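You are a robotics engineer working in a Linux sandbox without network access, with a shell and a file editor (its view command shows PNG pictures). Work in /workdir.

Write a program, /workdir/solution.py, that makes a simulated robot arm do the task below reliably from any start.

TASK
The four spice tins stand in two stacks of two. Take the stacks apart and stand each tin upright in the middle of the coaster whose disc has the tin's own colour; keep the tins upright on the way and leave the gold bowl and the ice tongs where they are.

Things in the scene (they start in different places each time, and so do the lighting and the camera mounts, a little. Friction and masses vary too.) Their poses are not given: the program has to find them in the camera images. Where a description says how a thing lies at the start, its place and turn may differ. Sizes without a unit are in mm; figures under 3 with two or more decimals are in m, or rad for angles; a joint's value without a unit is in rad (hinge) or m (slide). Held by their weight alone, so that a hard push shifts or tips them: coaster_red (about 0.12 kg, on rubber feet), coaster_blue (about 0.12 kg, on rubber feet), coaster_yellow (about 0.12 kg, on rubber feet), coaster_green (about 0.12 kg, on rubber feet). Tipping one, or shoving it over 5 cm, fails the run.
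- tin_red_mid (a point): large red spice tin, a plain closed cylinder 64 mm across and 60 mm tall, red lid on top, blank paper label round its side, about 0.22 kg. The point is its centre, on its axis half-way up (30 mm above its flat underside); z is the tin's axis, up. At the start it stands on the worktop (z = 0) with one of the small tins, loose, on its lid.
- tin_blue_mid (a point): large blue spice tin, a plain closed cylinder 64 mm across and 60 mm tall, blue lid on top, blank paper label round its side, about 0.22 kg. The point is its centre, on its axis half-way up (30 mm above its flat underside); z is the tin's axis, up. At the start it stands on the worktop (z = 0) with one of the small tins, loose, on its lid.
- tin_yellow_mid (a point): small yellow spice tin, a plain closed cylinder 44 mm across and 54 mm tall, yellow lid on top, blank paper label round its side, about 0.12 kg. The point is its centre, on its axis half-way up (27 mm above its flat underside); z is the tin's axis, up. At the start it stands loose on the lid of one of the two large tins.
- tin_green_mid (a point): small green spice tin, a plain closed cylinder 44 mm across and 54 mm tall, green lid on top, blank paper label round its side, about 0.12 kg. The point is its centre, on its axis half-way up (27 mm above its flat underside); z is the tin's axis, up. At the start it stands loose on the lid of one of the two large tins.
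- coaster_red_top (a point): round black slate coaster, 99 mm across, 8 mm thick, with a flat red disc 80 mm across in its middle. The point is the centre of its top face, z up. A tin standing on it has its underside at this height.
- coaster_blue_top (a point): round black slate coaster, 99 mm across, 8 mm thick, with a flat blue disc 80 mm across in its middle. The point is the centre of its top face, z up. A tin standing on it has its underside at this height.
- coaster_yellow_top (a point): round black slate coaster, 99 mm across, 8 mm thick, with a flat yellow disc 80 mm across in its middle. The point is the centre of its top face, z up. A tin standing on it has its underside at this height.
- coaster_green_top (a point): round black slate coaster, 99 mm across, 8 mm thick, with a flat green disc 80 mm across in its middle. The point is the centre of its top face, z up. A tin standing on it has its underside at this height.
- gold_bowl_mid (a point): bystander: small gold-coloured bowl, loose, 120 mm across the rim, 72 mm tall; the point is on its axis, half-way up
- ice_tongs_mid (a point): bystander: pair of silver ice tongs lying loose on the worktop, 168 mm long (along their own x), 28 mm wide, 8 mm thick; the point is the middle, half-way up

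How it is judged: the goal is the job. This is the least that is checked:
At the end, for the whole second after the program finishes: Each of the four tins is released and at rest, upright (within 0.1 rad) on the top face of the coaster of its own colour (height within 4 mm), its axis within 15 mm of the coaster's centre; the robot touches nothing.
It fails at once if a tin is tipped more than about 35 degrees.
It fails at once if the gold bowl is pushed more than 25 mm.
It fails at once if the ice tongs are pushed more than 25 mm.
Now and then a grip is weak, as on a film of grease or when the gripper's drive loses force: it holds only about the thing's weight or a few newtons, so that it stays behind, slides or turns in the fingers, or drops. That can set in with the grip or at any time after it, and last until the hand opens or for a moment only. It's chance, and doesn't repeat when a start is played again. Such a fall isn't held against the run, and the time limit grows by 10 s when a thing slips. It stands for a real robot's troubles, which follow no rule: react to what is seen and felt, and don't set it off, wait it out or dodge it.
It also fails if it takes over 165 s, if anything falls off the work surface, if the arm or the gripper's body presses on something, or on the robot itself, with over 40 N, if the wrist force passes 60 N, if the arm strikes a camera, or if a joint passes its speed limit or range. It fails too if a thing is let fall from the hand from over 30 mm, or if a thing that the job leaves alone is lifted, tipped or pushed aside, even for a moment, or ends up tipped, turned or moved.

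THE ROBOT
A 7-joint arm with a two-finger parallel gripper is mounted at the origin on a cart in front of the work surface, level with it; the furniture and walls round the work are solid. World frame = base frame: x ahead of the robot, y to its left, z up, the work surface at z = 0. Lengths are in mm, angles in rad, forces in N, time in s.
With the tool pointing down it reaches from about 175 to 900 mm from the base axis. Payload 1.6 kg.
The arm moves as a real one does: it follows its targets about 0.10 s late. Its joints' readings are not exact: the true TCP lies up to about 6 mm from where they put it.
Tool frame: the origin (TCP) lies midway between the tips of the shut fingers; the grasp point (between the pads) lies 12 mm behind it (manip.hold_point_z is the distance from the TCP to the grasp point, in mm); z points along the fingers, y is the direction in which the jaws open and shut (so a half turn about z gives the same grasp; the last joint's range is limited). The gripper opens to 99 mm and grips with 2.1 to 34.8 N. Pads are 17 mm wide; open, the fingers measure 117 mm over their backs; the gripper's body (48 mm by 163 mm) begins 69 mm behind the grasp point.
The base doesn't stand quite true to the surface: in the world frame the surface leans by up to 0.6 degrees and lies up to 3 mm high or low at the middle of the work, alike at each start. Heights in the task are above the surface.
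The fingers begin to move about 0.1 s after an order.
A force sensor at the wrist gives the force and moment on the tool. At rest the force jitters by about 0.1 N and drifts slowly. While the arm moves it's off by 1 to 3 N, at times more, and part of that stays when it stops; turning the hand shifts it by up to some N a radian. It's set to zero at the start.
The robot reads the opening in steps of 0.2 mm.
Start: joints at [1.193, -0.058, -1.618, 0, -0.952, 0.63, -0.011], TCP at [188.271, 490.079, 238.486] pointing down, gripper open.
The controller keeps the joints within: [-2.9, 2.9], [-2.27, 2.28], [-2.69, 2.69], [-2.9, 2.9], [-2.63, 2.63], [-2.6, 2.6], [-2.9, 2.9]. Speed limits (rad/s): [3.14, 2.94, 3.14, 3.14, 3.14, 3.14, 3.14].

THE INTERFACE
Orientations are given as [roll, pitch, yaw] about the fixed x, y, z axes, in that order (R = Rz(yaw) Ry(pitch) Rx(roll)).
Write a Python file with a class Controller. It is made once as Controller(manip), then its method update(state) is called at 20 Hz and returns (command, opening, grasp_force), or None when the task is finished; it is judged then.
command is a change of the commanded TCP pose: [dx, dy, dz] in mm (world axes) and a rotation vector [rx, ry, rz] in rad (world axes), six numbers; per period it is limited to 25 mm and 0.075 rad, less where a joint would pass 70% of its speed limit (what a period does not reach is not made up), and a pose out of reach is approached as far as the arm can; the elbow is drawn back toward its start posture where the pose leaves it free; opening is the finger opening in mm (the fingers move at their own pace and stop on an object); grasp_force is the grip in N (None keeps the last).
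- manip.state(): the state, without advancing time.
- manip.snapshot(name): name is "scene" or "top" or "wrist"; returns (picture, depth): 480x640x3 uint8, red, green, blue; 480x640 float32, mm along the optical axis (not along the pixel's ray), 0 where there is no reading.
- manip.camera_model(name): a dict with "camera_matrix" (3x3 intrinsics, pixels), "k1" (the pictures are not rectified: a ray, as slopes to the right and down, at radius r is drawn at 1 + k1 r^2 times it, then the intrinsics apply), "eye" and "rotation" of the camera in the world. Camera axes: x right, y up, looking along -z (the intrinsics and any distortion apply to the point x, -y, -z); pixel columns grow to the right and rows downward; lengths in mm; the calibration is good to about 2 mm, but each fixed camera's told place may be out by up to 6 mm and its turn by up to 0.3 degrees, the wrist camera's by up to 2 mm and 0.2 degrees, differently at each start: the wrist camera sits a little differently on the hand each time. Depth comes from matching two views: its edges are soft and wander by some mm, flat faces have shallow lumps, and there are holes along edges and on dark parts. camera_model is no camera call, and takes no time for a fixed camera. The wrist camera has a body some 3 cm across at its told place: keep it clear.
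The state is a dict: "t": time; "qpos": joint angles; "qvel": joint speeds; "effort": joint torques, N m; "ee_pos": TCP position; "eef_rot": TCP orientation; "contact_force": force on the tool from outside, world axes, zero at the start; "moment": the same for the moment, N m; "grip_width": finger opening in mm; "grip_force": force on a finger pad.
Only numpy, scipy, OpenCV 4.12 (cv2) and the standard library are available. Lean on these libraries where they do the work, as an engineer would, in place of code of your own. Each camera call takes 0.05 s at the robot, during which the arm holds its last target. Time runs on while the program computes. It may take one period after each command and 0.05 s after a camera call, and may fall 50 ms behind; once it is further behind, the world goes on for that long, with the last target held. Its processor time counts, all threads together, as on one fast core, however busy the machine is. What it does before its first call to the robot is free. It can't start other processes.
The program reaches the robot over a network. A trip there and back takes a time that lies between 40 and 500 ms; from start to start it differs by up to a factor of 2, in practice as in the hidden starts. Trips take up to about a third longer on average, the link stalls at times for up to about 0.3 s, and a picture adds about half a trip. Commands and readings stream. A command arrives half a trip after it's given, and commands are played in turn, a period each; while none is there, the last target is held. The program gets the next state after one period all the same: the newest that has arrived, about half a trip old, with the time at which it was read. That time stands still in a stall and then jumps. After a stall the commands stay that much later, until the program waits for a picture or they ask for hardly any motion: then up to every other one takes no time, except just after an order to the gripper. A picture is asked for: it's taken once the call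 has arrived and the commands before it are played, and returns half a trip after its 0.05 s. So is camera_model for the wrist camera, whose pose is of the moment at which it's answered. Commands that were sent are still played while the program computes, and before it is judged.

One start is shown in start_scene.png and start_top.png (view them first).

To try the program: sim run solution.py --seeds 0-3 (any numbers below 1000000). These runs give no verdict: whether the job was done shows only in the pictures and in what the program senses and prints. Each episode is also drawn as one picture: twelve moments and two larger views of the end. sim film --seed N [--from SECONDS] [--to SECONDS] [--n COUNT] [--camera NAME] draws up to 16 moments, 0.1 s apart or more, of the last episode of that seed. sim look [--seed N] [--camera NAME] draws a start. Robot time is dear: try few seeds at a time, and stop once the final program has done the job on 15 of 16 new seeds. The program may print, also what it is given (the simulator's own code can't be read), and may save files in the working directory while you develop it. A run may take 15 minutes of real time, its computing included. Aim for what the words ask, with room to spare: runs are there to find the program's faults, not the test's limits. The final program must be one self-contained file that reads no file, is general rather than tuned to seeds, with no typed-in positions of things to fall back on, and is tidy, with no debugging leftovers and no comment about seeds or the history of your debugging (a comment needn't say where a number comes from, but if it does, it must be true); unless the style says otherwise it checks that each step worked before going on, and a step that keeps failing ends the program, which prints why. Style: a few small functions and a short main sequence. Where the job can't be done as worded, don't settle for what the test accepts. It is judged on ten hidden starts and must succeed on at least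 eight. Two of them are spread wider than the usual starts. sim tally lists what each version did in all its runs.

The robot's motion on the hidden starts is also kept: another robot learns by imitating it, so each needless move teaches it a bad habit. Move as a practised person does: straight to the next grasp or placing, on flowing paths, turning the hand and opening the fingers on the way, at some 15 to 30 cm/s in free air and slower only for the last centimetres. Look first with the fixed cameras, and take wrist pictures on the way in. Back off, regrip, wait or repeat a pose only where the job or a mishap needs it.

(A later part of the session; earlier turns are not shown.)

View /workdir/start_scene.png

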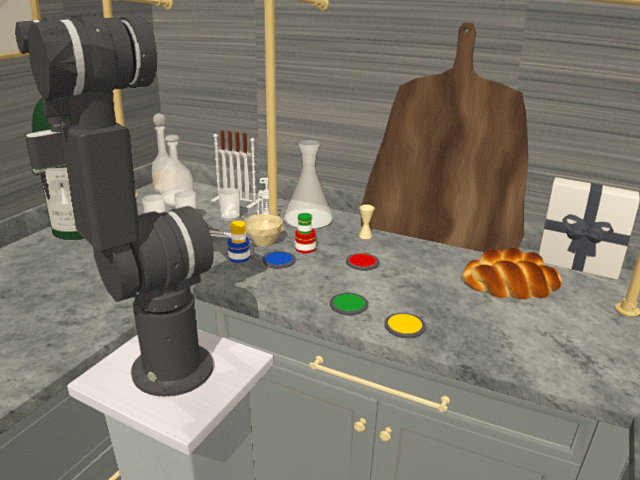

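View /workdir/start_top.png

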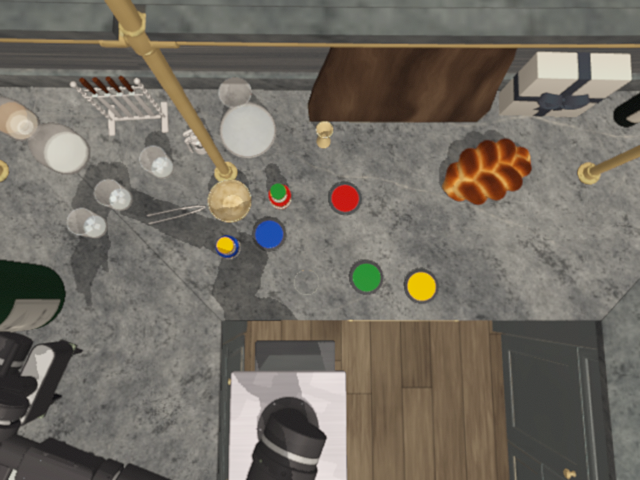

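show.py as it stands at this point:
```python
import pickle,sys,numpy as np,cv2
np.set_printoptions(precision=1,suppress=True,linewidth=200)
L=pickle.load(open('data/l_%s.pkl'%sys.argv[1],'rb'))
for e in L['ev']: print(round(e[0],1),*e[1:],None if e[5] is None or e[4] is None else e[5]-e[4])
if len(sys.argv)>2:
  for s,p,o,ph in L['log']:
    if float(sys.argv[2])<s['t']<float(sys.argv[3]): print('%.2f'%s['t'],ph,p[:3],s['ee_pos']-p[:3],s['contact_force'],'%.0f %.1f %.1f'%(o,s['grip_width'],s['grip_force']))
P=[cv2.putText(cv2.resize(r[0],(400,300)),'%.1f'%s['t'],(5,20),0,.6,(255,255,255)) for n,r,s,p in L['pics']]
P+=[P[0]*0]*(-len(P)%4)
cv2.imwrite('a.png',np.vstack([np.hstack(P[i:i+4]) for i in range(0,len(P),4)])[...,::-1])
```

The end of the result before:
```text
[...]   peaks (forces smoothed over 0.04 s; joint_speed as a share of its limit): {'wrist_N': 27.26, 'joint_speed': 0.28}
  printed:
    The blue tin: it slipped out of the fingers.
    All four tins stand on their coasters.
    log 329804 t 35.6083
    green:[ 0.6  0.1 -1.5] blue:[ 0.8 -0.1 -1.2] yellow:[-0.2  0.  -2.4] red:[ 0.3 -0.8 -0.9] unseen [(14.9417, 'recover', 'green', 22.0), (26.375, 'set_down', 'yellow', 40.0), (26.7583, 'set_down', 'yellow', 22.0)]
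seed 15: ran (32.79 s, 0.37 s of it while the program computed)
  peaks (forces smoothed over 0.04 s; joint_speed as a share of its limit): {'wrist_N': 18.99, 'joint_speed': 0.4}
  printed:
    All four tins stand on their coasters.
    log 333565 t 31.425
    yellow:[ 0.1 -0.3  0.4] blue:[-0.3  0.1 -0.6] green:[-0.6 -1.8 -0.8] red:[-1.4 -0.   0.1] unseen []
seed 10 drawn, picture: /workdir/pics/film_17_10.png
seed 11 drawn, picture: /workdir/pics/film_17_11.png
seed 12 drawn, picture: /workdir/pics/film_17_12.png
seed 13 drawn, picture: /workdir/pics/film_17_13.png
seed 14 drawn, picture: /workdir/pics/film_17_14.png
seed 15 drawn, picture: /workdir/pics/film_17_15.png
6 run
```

```bash
cd /workdir; python3 show.py 330976 3.6 8 | awk 'NR<24 || NR%2'; python3 show.py 353837; python3 show.py 329804 12 15.5;  python3 show.py 329804 26 28 | tail -38
```

View /workdir/a.png

```text
2.6 reach yellow 22.0 [486.2 108.7 114.7] [492.  110.8 112.4] [ 5.7  2.  -2.3]
5.9 recover red 32.0 [499.1 -58.   59.3] None None
5.9 recover blue 32.0 [492.  110.8  58.4] [489.7 111.9  58.9] [-2.2  1.1  0.5]
5.9 recover yellow 22.0 [492.  110.8 112.4] [490.  111.7 112.7] [-1.9  0.9  0.3]
5.9 recover green 22.0 [499.1 -58.  113.3] None None
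5.9 recover yellow 22.0 None [490.  111.7 112.7] None
7.1 reach yellow 22.0 [490.  111.7 112.7] [491.5 112.3 112.4] [ 1.5  0.6 -0.3]
10.7 set_down yellow 40.0 [ 396.1 -230.9   11.2] [ 399.9 -229.8    9. ] [ 3.7  1.1 -2.2]
10.9 set_down yellow 22.0 [ 396.1 -230.9   90.2] [ 395.7 -230.5   91.1] [-0.5  0.4  0.9]
11.9 release yellow 22.0 [ 399.9 -229.8   63. ] [ 399.8 -230.2   62.3] [-0.  -0.4 -0.7]
13.6 reach green 22.0 [499.1 -58.  113.3] [499.1 -58.9 112.3] [-0.1 -0.9 -1. ]
16.5 set_down green 40.0 [ 593.3 -160.8    9.7] [ 595.  -159.9    8.5] [ 1.7  0.8 -1.2]
16.9 set_down green 22.0 [ 593.3 -160.8   88.7] [ 592.9 -160.5   89.6] [-0.4  0.3  0.9]
18.4 release green 22.0 [ 595.  -159.9   62.5] [ 595.9 -159.6   60.2] [ 0.9  0.3 -2.3]
20.4 reach blue 32.0 [492.  110.8  58.4] [489.8 113.3  56.6] [-2.1  2.6 -1.7]
24.6 set_down blue 40.0 [ 596.9 -346.5   10.3] [ 597.  -345.7    7.3] [ 0.1  0.9 -3. ]
24.8 set_down blue 32.0 [ 596.9 -346.5   95.3] [ 596.5 -345.7   98. ] [-0.3  0.8  2.7]
25.8 release blue 32.0 [ 597.  -345.7   67.3] [ 597.3 -345.7   66.4] [ 0.3 -0.1 -0.9]
27.9 reach red 32.0 [499.1 -58.   59.3] [497.7 -57.9  58.4] [-1.5  0.1 -0.9]
31.5 set_down red 40.0 [ 427.1 -428.6    9.9] [ 429.6 -426.3    8.5] [ 2.5  2.4 -1.4]
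31.8 set_down red 32.0 [ 427.1 -428.6   94.9] [ 426.5 -427.5   95.4] [-0.6  1.1  0.5]
32.7 release red 32.0 [ 429.6 -426.3   68.5] [ 430.  -426.9   67.6] [ 0.4 -0.6 -0.9]
3.64 grasp [492.  110.8  78.6] [-0.8  0.2  5.3] [0.  0.6 0.1] 68 68.0 0.0
3.72 grasp [492.  110.8  78.4] [-0.4  0.3  2.6] [-0.3  0.3 -0.4] 68 68.0 0.0
3.72 grasp [492.  110.8  78.4] [-0.4  0.3  2.6] [-0.3  0.3 -0.4] 0 68.0 0.0
3.94 grasp [492.  110.8  78.4] [0.5 0.5 0.9] [ 0.2 -0.   0.4] 0 68.0 0.0
4.04 grasp [492.  110.8  78.4] [0.5 0.5 0.9] [0.2 0.1 0.3] 0 68.0 0.0
4.14 grasp [492.  110.8  78.4] [0.4 0.5 0.8] [ 0.  -0.2  0.2] 0 57.1 0.0
4.24 carry [492.  110.8  79.4] [ 0.3  0.5 -0.2] [-1.1  0.5  1.6] 0 42.4 20.0
4.34 carry [492.  110.8  84.4] [ 0.3  0.5 -5.2] [-1.   0.4  1.9] 0 42.4 20.0
4.43 carry [491.9 110.7  96. ] [  0.3   0.5 -17. ] [0.5 0.2 0.2] 0 42.8 5.6
4.54 carry [490.8 109.2 111.1] [  1.3   2.  -32. ] [ 0.6  0.4 -1. ] 0 43.0 4.5
4.63 carry [486.1 102.8 123.6] [  5.    8.2 -41.6] [-0.   0.1 -0.3] 0 43.3 4.5
4.74 carry [475.9  88.8 129.3] [ 15.   22.1 -36. ] [-0.5  0.9 -1.6] 0 43.5 4.5
4.84 carry [461.5  68.9 129. ] [ 29.5  41.3 -19.9] [ 0.1  0.  -0. ] 0 42.8 4.4
4.93 recover [454.4  58.9 129. ] [34.5 46.7 -6.5] [0.9 0.1 0.3] 68 8.9 0.0
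5.04 recover [451.8  55.2 129. ] [28.  36.8  2.2] [-0.1 -0.4  1.5] 68 0.9 0.0
5.14 recover [451.8  55.2 129. ] [14.1 18.5  3.1] [-0.7  0.2  0.7] 68 0.4 0.0
5.24 recover [451.8  55.2 129. ] [4.2 5.5 3.3] [-0.2 -0.9  0.5] 68 11.4 0.0
5.34 recover [451.8  55.2 129. ] [1.7 0.9 3.1] [-0.5 -0.3  0.4] 68 36.1 0.0
5.44 recover [451.8  55.2 131.8] [ 1.2  0.4 -1.1] [-0.3  0.   0.3] 68 60.9 0.0
5.53 recover [451.8  55.2 138.6] [ 0.7  0.4 -9.2] [0.  0.1 0.4] 68 66.9 0.0
5.64 recover [451.8  55.2 145.9] [  0.4   0.3 -16.9] [-0.3 -0.1  0.1] 68 67.8 0.0
5.74 recover [451.8  55.2 149.5] [ -0.6   0.2 -19.1] [-0.1 -1.2 -0.2] 68 68.0 0.0
5.84 recover [451.8  55.2 150. ] [ -0.7   0.3 -13.4] [-0.2 -0.4  0. ] 68 68.0 0.0
6.25 reach [453.4  57.6 150.3] [-1.  -1.8  0.7] [-0.1 -0.   0.2] 68 68.0 0.0
6.35 reach [457.9  64.3 151.2] [-5.8 -8.4 -0.6] [-0.4 -0.7 -0. ] 68 68.0 0.0
6.45 reach [466.5  76.9 152.9] [-13.6 -18.9  -2.5] [-0.9 -0.7  0.1] 68 68.0 0.0
6.55 reach [476.3  91.5 154.9] [-18.4 -26.4  -3. ] [-0.7 -0.2  0.1] 68 68.0 0.0
6.65 reach [484.1 103.  154.6] [-17.  -25.3  -0.6] [0.1 0.2 0.1] 68 68.0 0.0
6.75 reach [488.3 109.1 149.3] [-11.  -16.7   6. ] [-0.1  0.6  1.5] 68 68.0 0.0
6.83 reach [489.8 111.3 142.2] [-5.7 -8.8 12.3] [0.3 1.  0.5] 68 68.0 0.0
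6.94 reach [490.  111.6 138.3] [-1.7 -2.  10.7] [1.2 0.  0.5] 68 68.0 0.0
7.04 reach [490.  111.7 137.7] [-0.5  0.1  4.8] [0.3 0.6 0.1] 68 68.0 0.0
7.28 grasp [490.2 111.7 136.2] [-0.4  0.2  1.8] [0.1 0.2 0.5] 68 68.0 0.0
7.38 grasp [490.6 111.9 132.2] [-0.6  0.1  6. ] [-0.2 -0.3  0.2] 68 68.0 0.0
7.48 grasp [491.1 112.1 124.2] [-0.1  0.1 13.3] [-0.3 -0.2  0.3] 68 68.0 0.0
7.58 grasp [491.5 112.2 113.1] [ 0.3  0.2 21. ] [-0.5 -0.1  0.4] 68 68.0 0.0
7.68 grasp [491.5 112.3 100.8] [ 0.5  0.3 24.2] [-0.4 -0.   1.2] 68 68.0 0.0
7.78 grasp [491.5 112.3  90.1] [ 0.3  0.3 22.9] [ 0.9 -0.2  0.9] 68 68.0 0.0
7.88 grasp [491.5 112.3  83. ] [-0.5  0.2 17.6] [-0.6 -0.4  0.4] 68 68.0 0.0
7.98 grasp [491.5 112.3  79.5] [-0.6  0.3 10.7] [-0.1  0.3  0.4] 68 68.0 0.0
2.5 reach green 22.0 [590.1 352.  115. ] [586.2 351.8 111.9] [-3.8 -0.2 -3.1]
7.4 set_down green 40.0 [ 475.  -318.    10.6] [ 474.5 -316.6    9. ] [-0.5  1.4 -1.6]
7.7 set_down green 22.0 [ 475.  -318.    89.6] [ 475.  -317.8   88.7] [ 0.   0.2 -0.9]
8.7 release green 22.0 [ 474.5 -316.6   63. ] [ 474.3 -318.    62.4] [-0.2 -1.4 -0.7]
10.8 reach yellow 22.0 [482.6 -28.7 113.4] [480.9 -26.8 112.9] [-1.7  1.9 -0.5]
14.7 set_down yellow 40.0 [ 434.3 -452.    11.8] [ 436.4 -447.9    8.9] [ 2.1  4.  -2.9]
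15.1 set_down yellow 22.0 [ 434.3 -452.    90.8] [ 435.1 -450.9   92.9] [0.8 1.1 2.1]
16.2 release yellow 22.0 [ 436.4 -447.9   62.9] [ 434.6 -448.3   62.3] [-1.7 -0.4 -0.6]
18.7 reach red 32.0 [482.6 -28.7  59.4] [480.8 -23.8  59.1] [-1.8  4.9 -0.2]
21.5 set_down red 40.0 [ 583.7 -162.8   11.8] [ 579.5 -161.4    5.3] [-4.3  1.4 -6.5]
22.2 set_down red 32.0 [ 583.7 -162.8   96.8] [ 583.5 -162.4   97.4] [-0.3  0.4  0.6]
23.2 release red 32.0 [ 579.5 -161.4   65.3] [ 579.4 -161.6   67.6] [-0.1 -0.2  2.3]
26.2 reach blue 32.0 [586.2 351.8  57.9] [584.5 352.7  57.3] [-1.7  0.9 -0.7]
30.3 set_down blue 40.0 [646.2  89.2   9.4] [643.7  86.3   6.8] [-2.5 -2.8 -2.6]
30.6 set_down blue 32.0 [646.2  89.2  94.4] [646.7  89.3  95.5] [0.5 0.1 1.1]
31.6 release blue 32.0 [643.7  86.3  66.8] [642.6  85.4  66.2] [-1.1 -0.9 -0.6]
2.4 reach green 22.0 [436.1 173.6 116.9] [437.5 170.9 113.2] [ 1.4 -2.7 -3.8]
6.9 set_down green 40.0 [ 550.  -386.3   11. ] [ 547.8 -387.4    9.1] [-2.2 -1.1 -1.9]
7.2 set_down green 22.0 [ 550.  -386.3   90. ] [ 548.8 -386.4   90.5] [-1.3 -0.1  0.5]
8.3 release green 22.0 [ 547.8 -387.4   63.1] [ 548.4 -387.3   61.6] [ 0.6  0.1 -1.5]
11.4 reach blue 32.0 [437.5 170.9  59.2] [438.4 170.1  59.2] [ 0.9 -0.8  0.1]
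14.9 recover red 32.0 [544.2 105.9  57.3] [543.2 104.1  58.4] [-1.  -1.8  1.1]
14.9 recover blue 32.0 [438.4 170.1  59.2] [436.2 168.2  59.3] [-2.2 -1.9  0.1]
14.9 recover yellow 22.0 [544.2 105.9 111.3] [543.1 106.  112.1] [-1.1  0.1  0.8]
14.9 recover green 22.0 [ 548.4 -387.3   61.6] None None
14.9 recover blue 32.0 None [436.2 168.2  59.3] None
16.1 reach blue 32.0 [436.2 168.2  59.3] [437.5 168.8  59.8] [1.3 0.6 0.5]
19.5 set_down blue 40.0 [572.1 -11.2   9.7] [571.4 -16.3   8.5] [-0.7 -5.1 -1.2]
19.8 set_down blue 32.0 [572.1 -11.2  94.7] [571.4 -11.   95.5] [-0.8  0.2  0.8]
21.2 release blue 32.0 [571.4 -16.3  68.5] [572.3 -16.4  67.3] [ 0.8 -0.1 -1.2]
23.0 reach yellow 22.0 [544.2 105.9 111.3] [545.6 105.4 112.6] [ 1.4 -0.6  1.3]
26.4 set_down yellow 40.0 [ 661.  -109.4    9. ] None None
26.8 set_down yellow 22.0 [ 661.  -109.4   88. ] None None
27.7 release yellow 22.0 [ 661.  -109.4   63. ] [ 660.8 -109.3   60.6] [-0.2  0.  -2.4]
29.6 reach red 32.0 [544.2 105.9  57.3] [545.  104.1  58.8] [ 0.8 -1.8  1.4]
33.2 set_down red 40.0 [ 513.1 -148.1   10. ] [ 512.7 -148.6    9.1] [-0.4 -0.5 -0.9]
33.6 set_down red 32.0 [ 513.1 -148.1   95. ] [ 512.5 -147.4   95.2] [-0.6  0.7  0.2]
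34.7 release red 32.0 [ 512.7 -148.6   69.1] [ 513.1 -149.4   68.1] [ 0.3 -0.8 -0.9]
12.05 grasp [438.3 170.2  65.4] [-0.   1.1 17.7] [-0.2  0.6  0.1] 88 88.1 0.0
12.08 grasp [438.4 170.1  59.6] [-0.   1.1 22.5] [-0.3  0.1  0.2] 88 88.1 0.0
12.15 grasp [438.4 170.1  53.4] [ 0.2  1.2 25.3] [-0.5  0.4  0.4] 88 88.1 0.0
12.20 grasp [438.4 170.1  47.3] [ 0.4  1.2 27.7] [ 0.1  0.2 -0. ] 88 88.1 0.0
12.24 grasp [438.4 170.1  41.7] [ 0.4  1.1 29.5] [-0.4  1.8  0.2] 88 88.1 0.0
12.28 grasp [438.4 170.1  36.7] [ 0.4  1.  30.9] [-0.1  0.3  0.2] 88 88.1 0.0
12.34 grasp [438.4 170.1  32.7] [ 0.2  0.7 26.8] [-0.4  0.9  0.2] 88 88.1 0.0
12.39 grasp [438.4 170.1  29.7] [-0.1  0.5 23.4] [-0.8  0.8 -0.6] 88 88.1 0.0
12.45 grasp [438.4 170.1  27.6] [-0.5  0.3 18.1] [ 0.   0.3 -0.5] 88 88.1 0.0
12.49 grasp [438.4 170.1  26.3] [-0.7  0.2 14.6] [-0.1  0.3 -1. ] 88 88.1 0.0
12.55 grasp [438.4 170.1  25.7] [-0.9  0.1  9.5] [ 0.6  0.1 -1.5] 88 88.1 0.0
12.57 grasp [438.4 170.1  25.3] [-1.   0.   7.8] [ 0.3  0.2 -0.7] 88 88.1 0.0
12.63 grasp [438.4 170.1  25.2] [-1.   0.   4.3] [-0.5  0.2  0.2] 88 88.1 0.0
12.69 grasp [438.4 170.1  25.2] [-0.7  0.1  2.2] [-0.1  0.1  0.3] 0 88.1 0.0
12.74 grasp [438.4 170.1  25.2] [-0.3  0.2  1.3] [-0.1  0.8 -0.4] 0 88.1 0.0
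12.80 grasp [438.4 170.1  25.2] [0.  0.4 0.9] [-0.2  1.  -0.1] 0 88.1 0.0
12.82 grasp [438.4 170.1  25.2] [0.2 0.4 0.8] [-0.1  0.9  0.2] 0 88.1 0.0
12.88 grasp [438.4 170.1  25.2] [0.4 0.5 0.8] [-0.1  0.7 -0. ] 0 88.1 0.0
12.93 grasp [438.4 170.1  25.2] [0.5 0.5 0.8] [-0.3  0.6 -0.3] 0 87.6 0.0
12.99 grasp [438.4 170.1  25.2] [0.5 0.5 0.8] [-0.5  0.9  0.4] 0 77.2 0.0
13.04 grasp [438.4 170.1  25.2] [0.5 0.5 0.7] [-0.6  1.   0. ] 0 65.3 0.0
13.09 carry [438.4 170.1  26.2] [ 0.5  0.4 -0.3] [-0.8  1.   0.7] 0 62.4 20.0
13.15 carry [438.4 170.1  28. ] [ 0.5  0.4 -2.1] [-0.5  1.1  0.9] 0 62.4 20.0
13.19 carry [438.4 170.1  31.2] [ 0.5  0.4 -5.3] [-0.6  0.6  1.4] 0 62.4 20.0
13.25 carry [438.4 170.1  36.2] [  0.5   0.4 -10.3] [ 0.   1.3 -0.4] 0 62.4 18.9
13.29 carry [438.4 170.1  43.1] [  0.5   0.5 -17.2] [ 0.3  1.1 -1.1] 0 62.4 18.0
13.34 carry [438.5 169.6  51.1] [  0.3   0.9 -24.8] [ 0.1  0.6 -1.4] 0 62.7 17.9
13.39 carry [438.6 168.2  59.4] [ -0.5   2.1 -32.2] [-0.1  0.2 -1.7] 0 62.7 17.9
13.43 carry [438.9 165.3  67.3] [ -1.6   4.7 -38.2] [-0.4 -0.7 -2. ] 0 62.4 17.9
13.50 carry [439.4 160.4  73.9] [ -2.7   9.3 -39.2] [-0.6 -0.2 -2.2] 0 62.7 17.9
13.54 carry [440.2 153.   78.7] [ -3.3  16.7 -38.5] [-0.2  0.6 -2.3] 0 62.9 17.9
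13.60 carry [441.3 143.3  81.8] [ -3.7  26.  -32.1] [ 0.2  0.5 -1.5] 0 62.7 17.8
13.65 recover [441.9 137.5  83.6] [ -3.2  30.8 -24.7] [0.3 1.9 1.5] 88 55.8 0.0
13.69 recover [442.3 134.   84.7] [ -2.3  32.4 -18.3] [0.2 0.2 0.2] 88 33.5 0.0
13.74 recover [442.5 131.9  85.3] [ -1.2  30.4 -11.1] [-0.3  0.2 -0.3] 88 12.0 0.0
13.79 recover [442.7 130.7  85.7] [-0.2 25.1 -5.6] [0.2 1.3 0.2] 88 4.2 0.0
13.85 recover [442.7 130.7  85.7] [ 1.1 16.  -0.9] [-0.1 -1.7  0.1] 88 1.3 0.0
13.88 recover [442.7 130.7  85.7] [ 1.5 12.5  0.5] [-0.4 -1.6  0.2] 88 1.3 0.0
13.94 recover [442.7 130.7  85.7] [2.2 5.5 2.6] [0.1 0.  0.6] 88 11.8 0.0
13.97 recover [442.7 130.7  85.7] [2.2 3.3 2.9] [ 0.3 -0.2 -0. ] 88 19.6 0.0
14.04 recover [442.7 130.7  85.7] [1.6 0.9 2.4] [ 0.3  0.1 -0.5] 88 36.6 0.0
14.09 recover [442.7 130.7  85.7] [1.1 0.3 1.7] [ 0.4  0.5 -0.3] 88 49.7 0.0
14.15 recover [442.7 130.7  85.7] [0.7 0.2 1. ] [ 0.2  0.5 -0.1] 88 65.3 0.0
14.19 recover [442.7 130.7  86.8] [ 0.5  0.1 -0.4] [-0.6  0.5 -0.4] 88 76.5 0.0
14.23 recover [442.7 130.7  88.6] [ 0.3  0.1 -2.5] [-0.1  1.  -0.2] 88 83.2 0.0
14.29 recover [442.7 130.7  91.8] [ 0.2  0.1 -5.9] [-0.   0.5 -0.4] 88 86.5 0.0
14.34 recover [442.7 130.7  96.8] [  0.1   0.2 -10.9] [-0.   0.5 -0.7] 88 87.4 0.0
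14.40 recover [442.7 130.7 103.7] [ -0.    0.2 -17.7] [ 0.2  0.5 -0.8] 88 87.9 0.0
14.44 recover [442.7 130.7 112. ] [ -0.5   0.1 -25.8] [-0.   0.6 -0.6] 88 87.9 0.0
14.49 recover [442.7 130.7 120.8] [ -1.1  -0.1 -33.4] [-0.5  0.3 -0.9] 88 88.1 0.0
14.54 recover [442.7 130.7 129.3] [ -1.4  -0.1 -39.4] [-0.9 -0.7 -1.5] 88 88.1 0.0
14.59 recover [442.7 130.7 136.8] [ -1.5  -0.2 -42.3] [-0.5 -0.1 -1.7] 88 88.1 0.0
14.64 recover [442.7 130.7 142.4] [ -1.3  -0.1 -41.4] [-0.7 -0.9 -0.6] 88 88.1 0.0
14.70 recover [442.7 130.7 146.2] [ -0.7   0.1 -35.4] [-0.9 -1.  -0.1] 88 88.1 0.0
14.74 recover [442.7 130.7 148.4] [ -0.1   0.3 -29.8] [-0.6 -0.5 -0.4] 88 88.1 0.0
14.78 recover [442.7 130.7 149.5] [  0.5   0.4 -24.5] [-0.3  0.5  0.1] 88 88.1 0.0
14.84 recover [442.7 130.7 149.9] [  1.4   0.7 -13.3] [0.1 0.6 0.7] 88 88.1 0.0
14.89 recover [442.7 130.7 150. ] [ 1.9  0.8 -6.7] [0.2 0.4 0.3] 88 88.1 0.0
14.94 reach [442.6 131.3 149.2] [ 2.1  0.2 -1.4] [-0.5  0.2  1.1] 88 88.1 0.0
15.28 reach [442.4 132.4 147.8] [ 0.3 -1.5  2.1] [-0.1  0.1  0.1] 88 88.1 0.0
15.33 reach [442.  134.5 145.4] [ 0.6 -3.5  4.6] [ 0.3  0.  -0. ] 88 88.1 0.0
15.38 reach [441.5 137.6 141.6] [ 1.1 -6.6  8.4] [-0. -0. -0.] 88 88.1 0.0
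15.43 reach [440.7 142.  136.2] [  1.9 -10.9  13.7] [-0.1  0.  -0.1] 88 88.1 0.0
15.48 reach [439.8 147.1 130. ] [  2.5 -15.5  19.7] [-0.3 -0.4  0.6] 88 88.1 0.0
19.8 set_down blue 32.0 [572.1 -11.2  94.7] [571.4 -11.   95.5] [-0.8  0.2  0.8]
21.2 release blue 32.0 [571.4 -16.3  68.5] [572.3 -16.4  67.3] [ 0.8 -0.1 -1.2]
23.0 reach yellow 22.0 [544.2 105.9 111.3] [545.6 105.4 112.6] [ 1.4 -0.6  1.3]
26.4 set_down yellow 40.0 [ 661.  -109.4    9. ] None None
26.8 set_down yellow 22.0 [ 661.  -109.4   88. ] None None
27.7 release yellow 22.0 [ 661.  -109.4   63. ] [ 660.8 -109.3   60.6] [-0.2  0.  -2.4]
29.6 reach red 32.0 [544.2 105.9  57.3] [545.  104.1  58.8] [ 0.8 -1.8  1.4]
33.2 set_down red 40.0 [ 513.1 -148.1   10. ] [ 512.7 -148.6    9.1] [-0.4 -0.5 -0.9]
33.6 set_down red 32.0 [ 513.1 -148.1   95. ] [ 512.5 -147.4   95.2] [-0.6  0.7  0.2]
34.7 release red 32.0 [ 512.7 -148.6   69.1] [ 513.1 -149.4   68.1] [ 0.3 -0.8 -0.9]
26.05 carry [ 660.5 -108.5   67.4] [-20.2  38.5  47.6] [-0.4 -0.7 -1.5] 0 42.8 20.0
26.09 carry [ 660.8 -109.    61.8] [-15.8  30.6  50.7] [ 0.  -1.  -0.7] 0 42.8 20.0
26.14 carry [ 660.9 -109.3   58. ] [-10.8  21.9  50.3] [ 0.   0.  -0.3] 0 42.8 20.0
26.18 carry [ 661.  -109.3   55.7] [-7.4 15.8 47.8] [ 0.2  0.4 -0.8] 0 42.8 20.0
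26.24 carry [ 661.  -109.4   54.6] [-4.   9.2 40.2] [ 0.9  0.3 -0.5] 0 42.8 20.0
26.29 carry [ 661.  -109.4   54.1] [-2.2  5.3 31.9] [ 1.3 -0.4 -1.7] 0 42.8 20.0
26.35 carry [ 661.  -109.4   54. ] [-1.1  2.6 21.6] [ 0.7  0.1 -1.3] 0 42.8 20.0
26.38 set_down [ 661.  -109.4   54. ] [-1.   1.9 17.5] [ 0.6 -0.1 -1.4] 0 42.8 20.0
26.76 set_down [ 661.  -109.4   53.5] [0.2 0.9 1.8] [-0.   0.2 -1.2] 0 42.8 20.0
26.82 set_down [ 661.  -109.4   52.6] [0.3 0.9 2.7] [ 0.   0.2 -1.1] 0 42.8 20.0
26.85 set_down [ 661.  -109.4   51. ] [0.3 0.8 4.3] [-0.2  0.3 -1.1] 0 42.8 20.0
26.91 set_down [ 661.  -109.4   48.5] [0.3 0.8 6.8] [-0.2  0.3 -1.1] 0 42.8 20.0
26.97 set_down [ 661.  -109.4   45.2] [ 0.5  0.6 10.1] [-0.5 -0.2 -1.2] 0 42.8 20.0
27.02 set_down [ 661.  -109.4   41.4] [ 0.6  0.5 13.5] [-0.5  0.1 -1.2] 0 42.8 20.0
27.05 set_down [ 661.  -109.4   37.7] [ 0.8  0.4 16.8] [ 0.1 -0.1 -1.1] 0 42.8 20.0
27.11 set_down [ 661.  -109.4   34.3] [ 1.3  0.3 18.7] [ 0.4 -0.5 -1.2] 0 42.8 20.0
27.14 set_down [ 661.  -109.4   31.7] [ 1.5  0.2 19.8] [-0.2  0.2 -0.5] 0 42.8 20.0
27.21 set_down [ 661.  -109.4   30. ] [ 1.4  0.2 17.2] [ 0.2  0.4 -0.8] 0 42.8 20.0
27.24 set_down [ 661.  -109.4   29.1] [ 1.1  0.3 15.5] [ 0.2 -0.1 -1. ] 0 42.8 20.0
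27.31 set_down [ 661.  -109.4   28.6] [ 0.4  0.4 10.2] [ 0.8  0.  -0.9] 0 42.8 20.0
27.37 set_down [ 661.  -109.4   34.3] [-0.1  0.4  0. ] [-0.9 -2.4 27.1] 0 42.8 20.0
27.38 release [ 661.  -109.4   34.3] [ 0.2  0.2 -0.3] [-5.1  0.4 33.6] 68 42.8 19.9
27.46 release [ 661.  -109.4   34.3] [ 0.4  0.2 -0.4] [-6.7  2.4 25. ] 68 42.8 20.0
27.52 release [ 661.  -109.4   34.3] [ 0.4  0.2 -0.4] [-7.4  2.9 26.2] 68 42.8 20.0
27.56 release [ 661.  -109.4   34.3] [ 0.3  0.2 -0.3] [-4.3  1.5 11.7] 68 42.8 20.0
27.60 release [ 661.  -109.4   34.3] [ 0.6  0.1 -0. ] [ 0.5  0.3 -1.4] 68 42.8 20.0
27.67 reach [ 661.  -109.4   35.3] [ 0.8  0.1 -1. ] [0.1 0.2 0.3] 68 47.3 0.0
27.95 reach [ 661.  -109.4   37.1] [ 0.2  0.2 -3. ] [-0.4  0.3  0. ] 68 68.0 0.0
```

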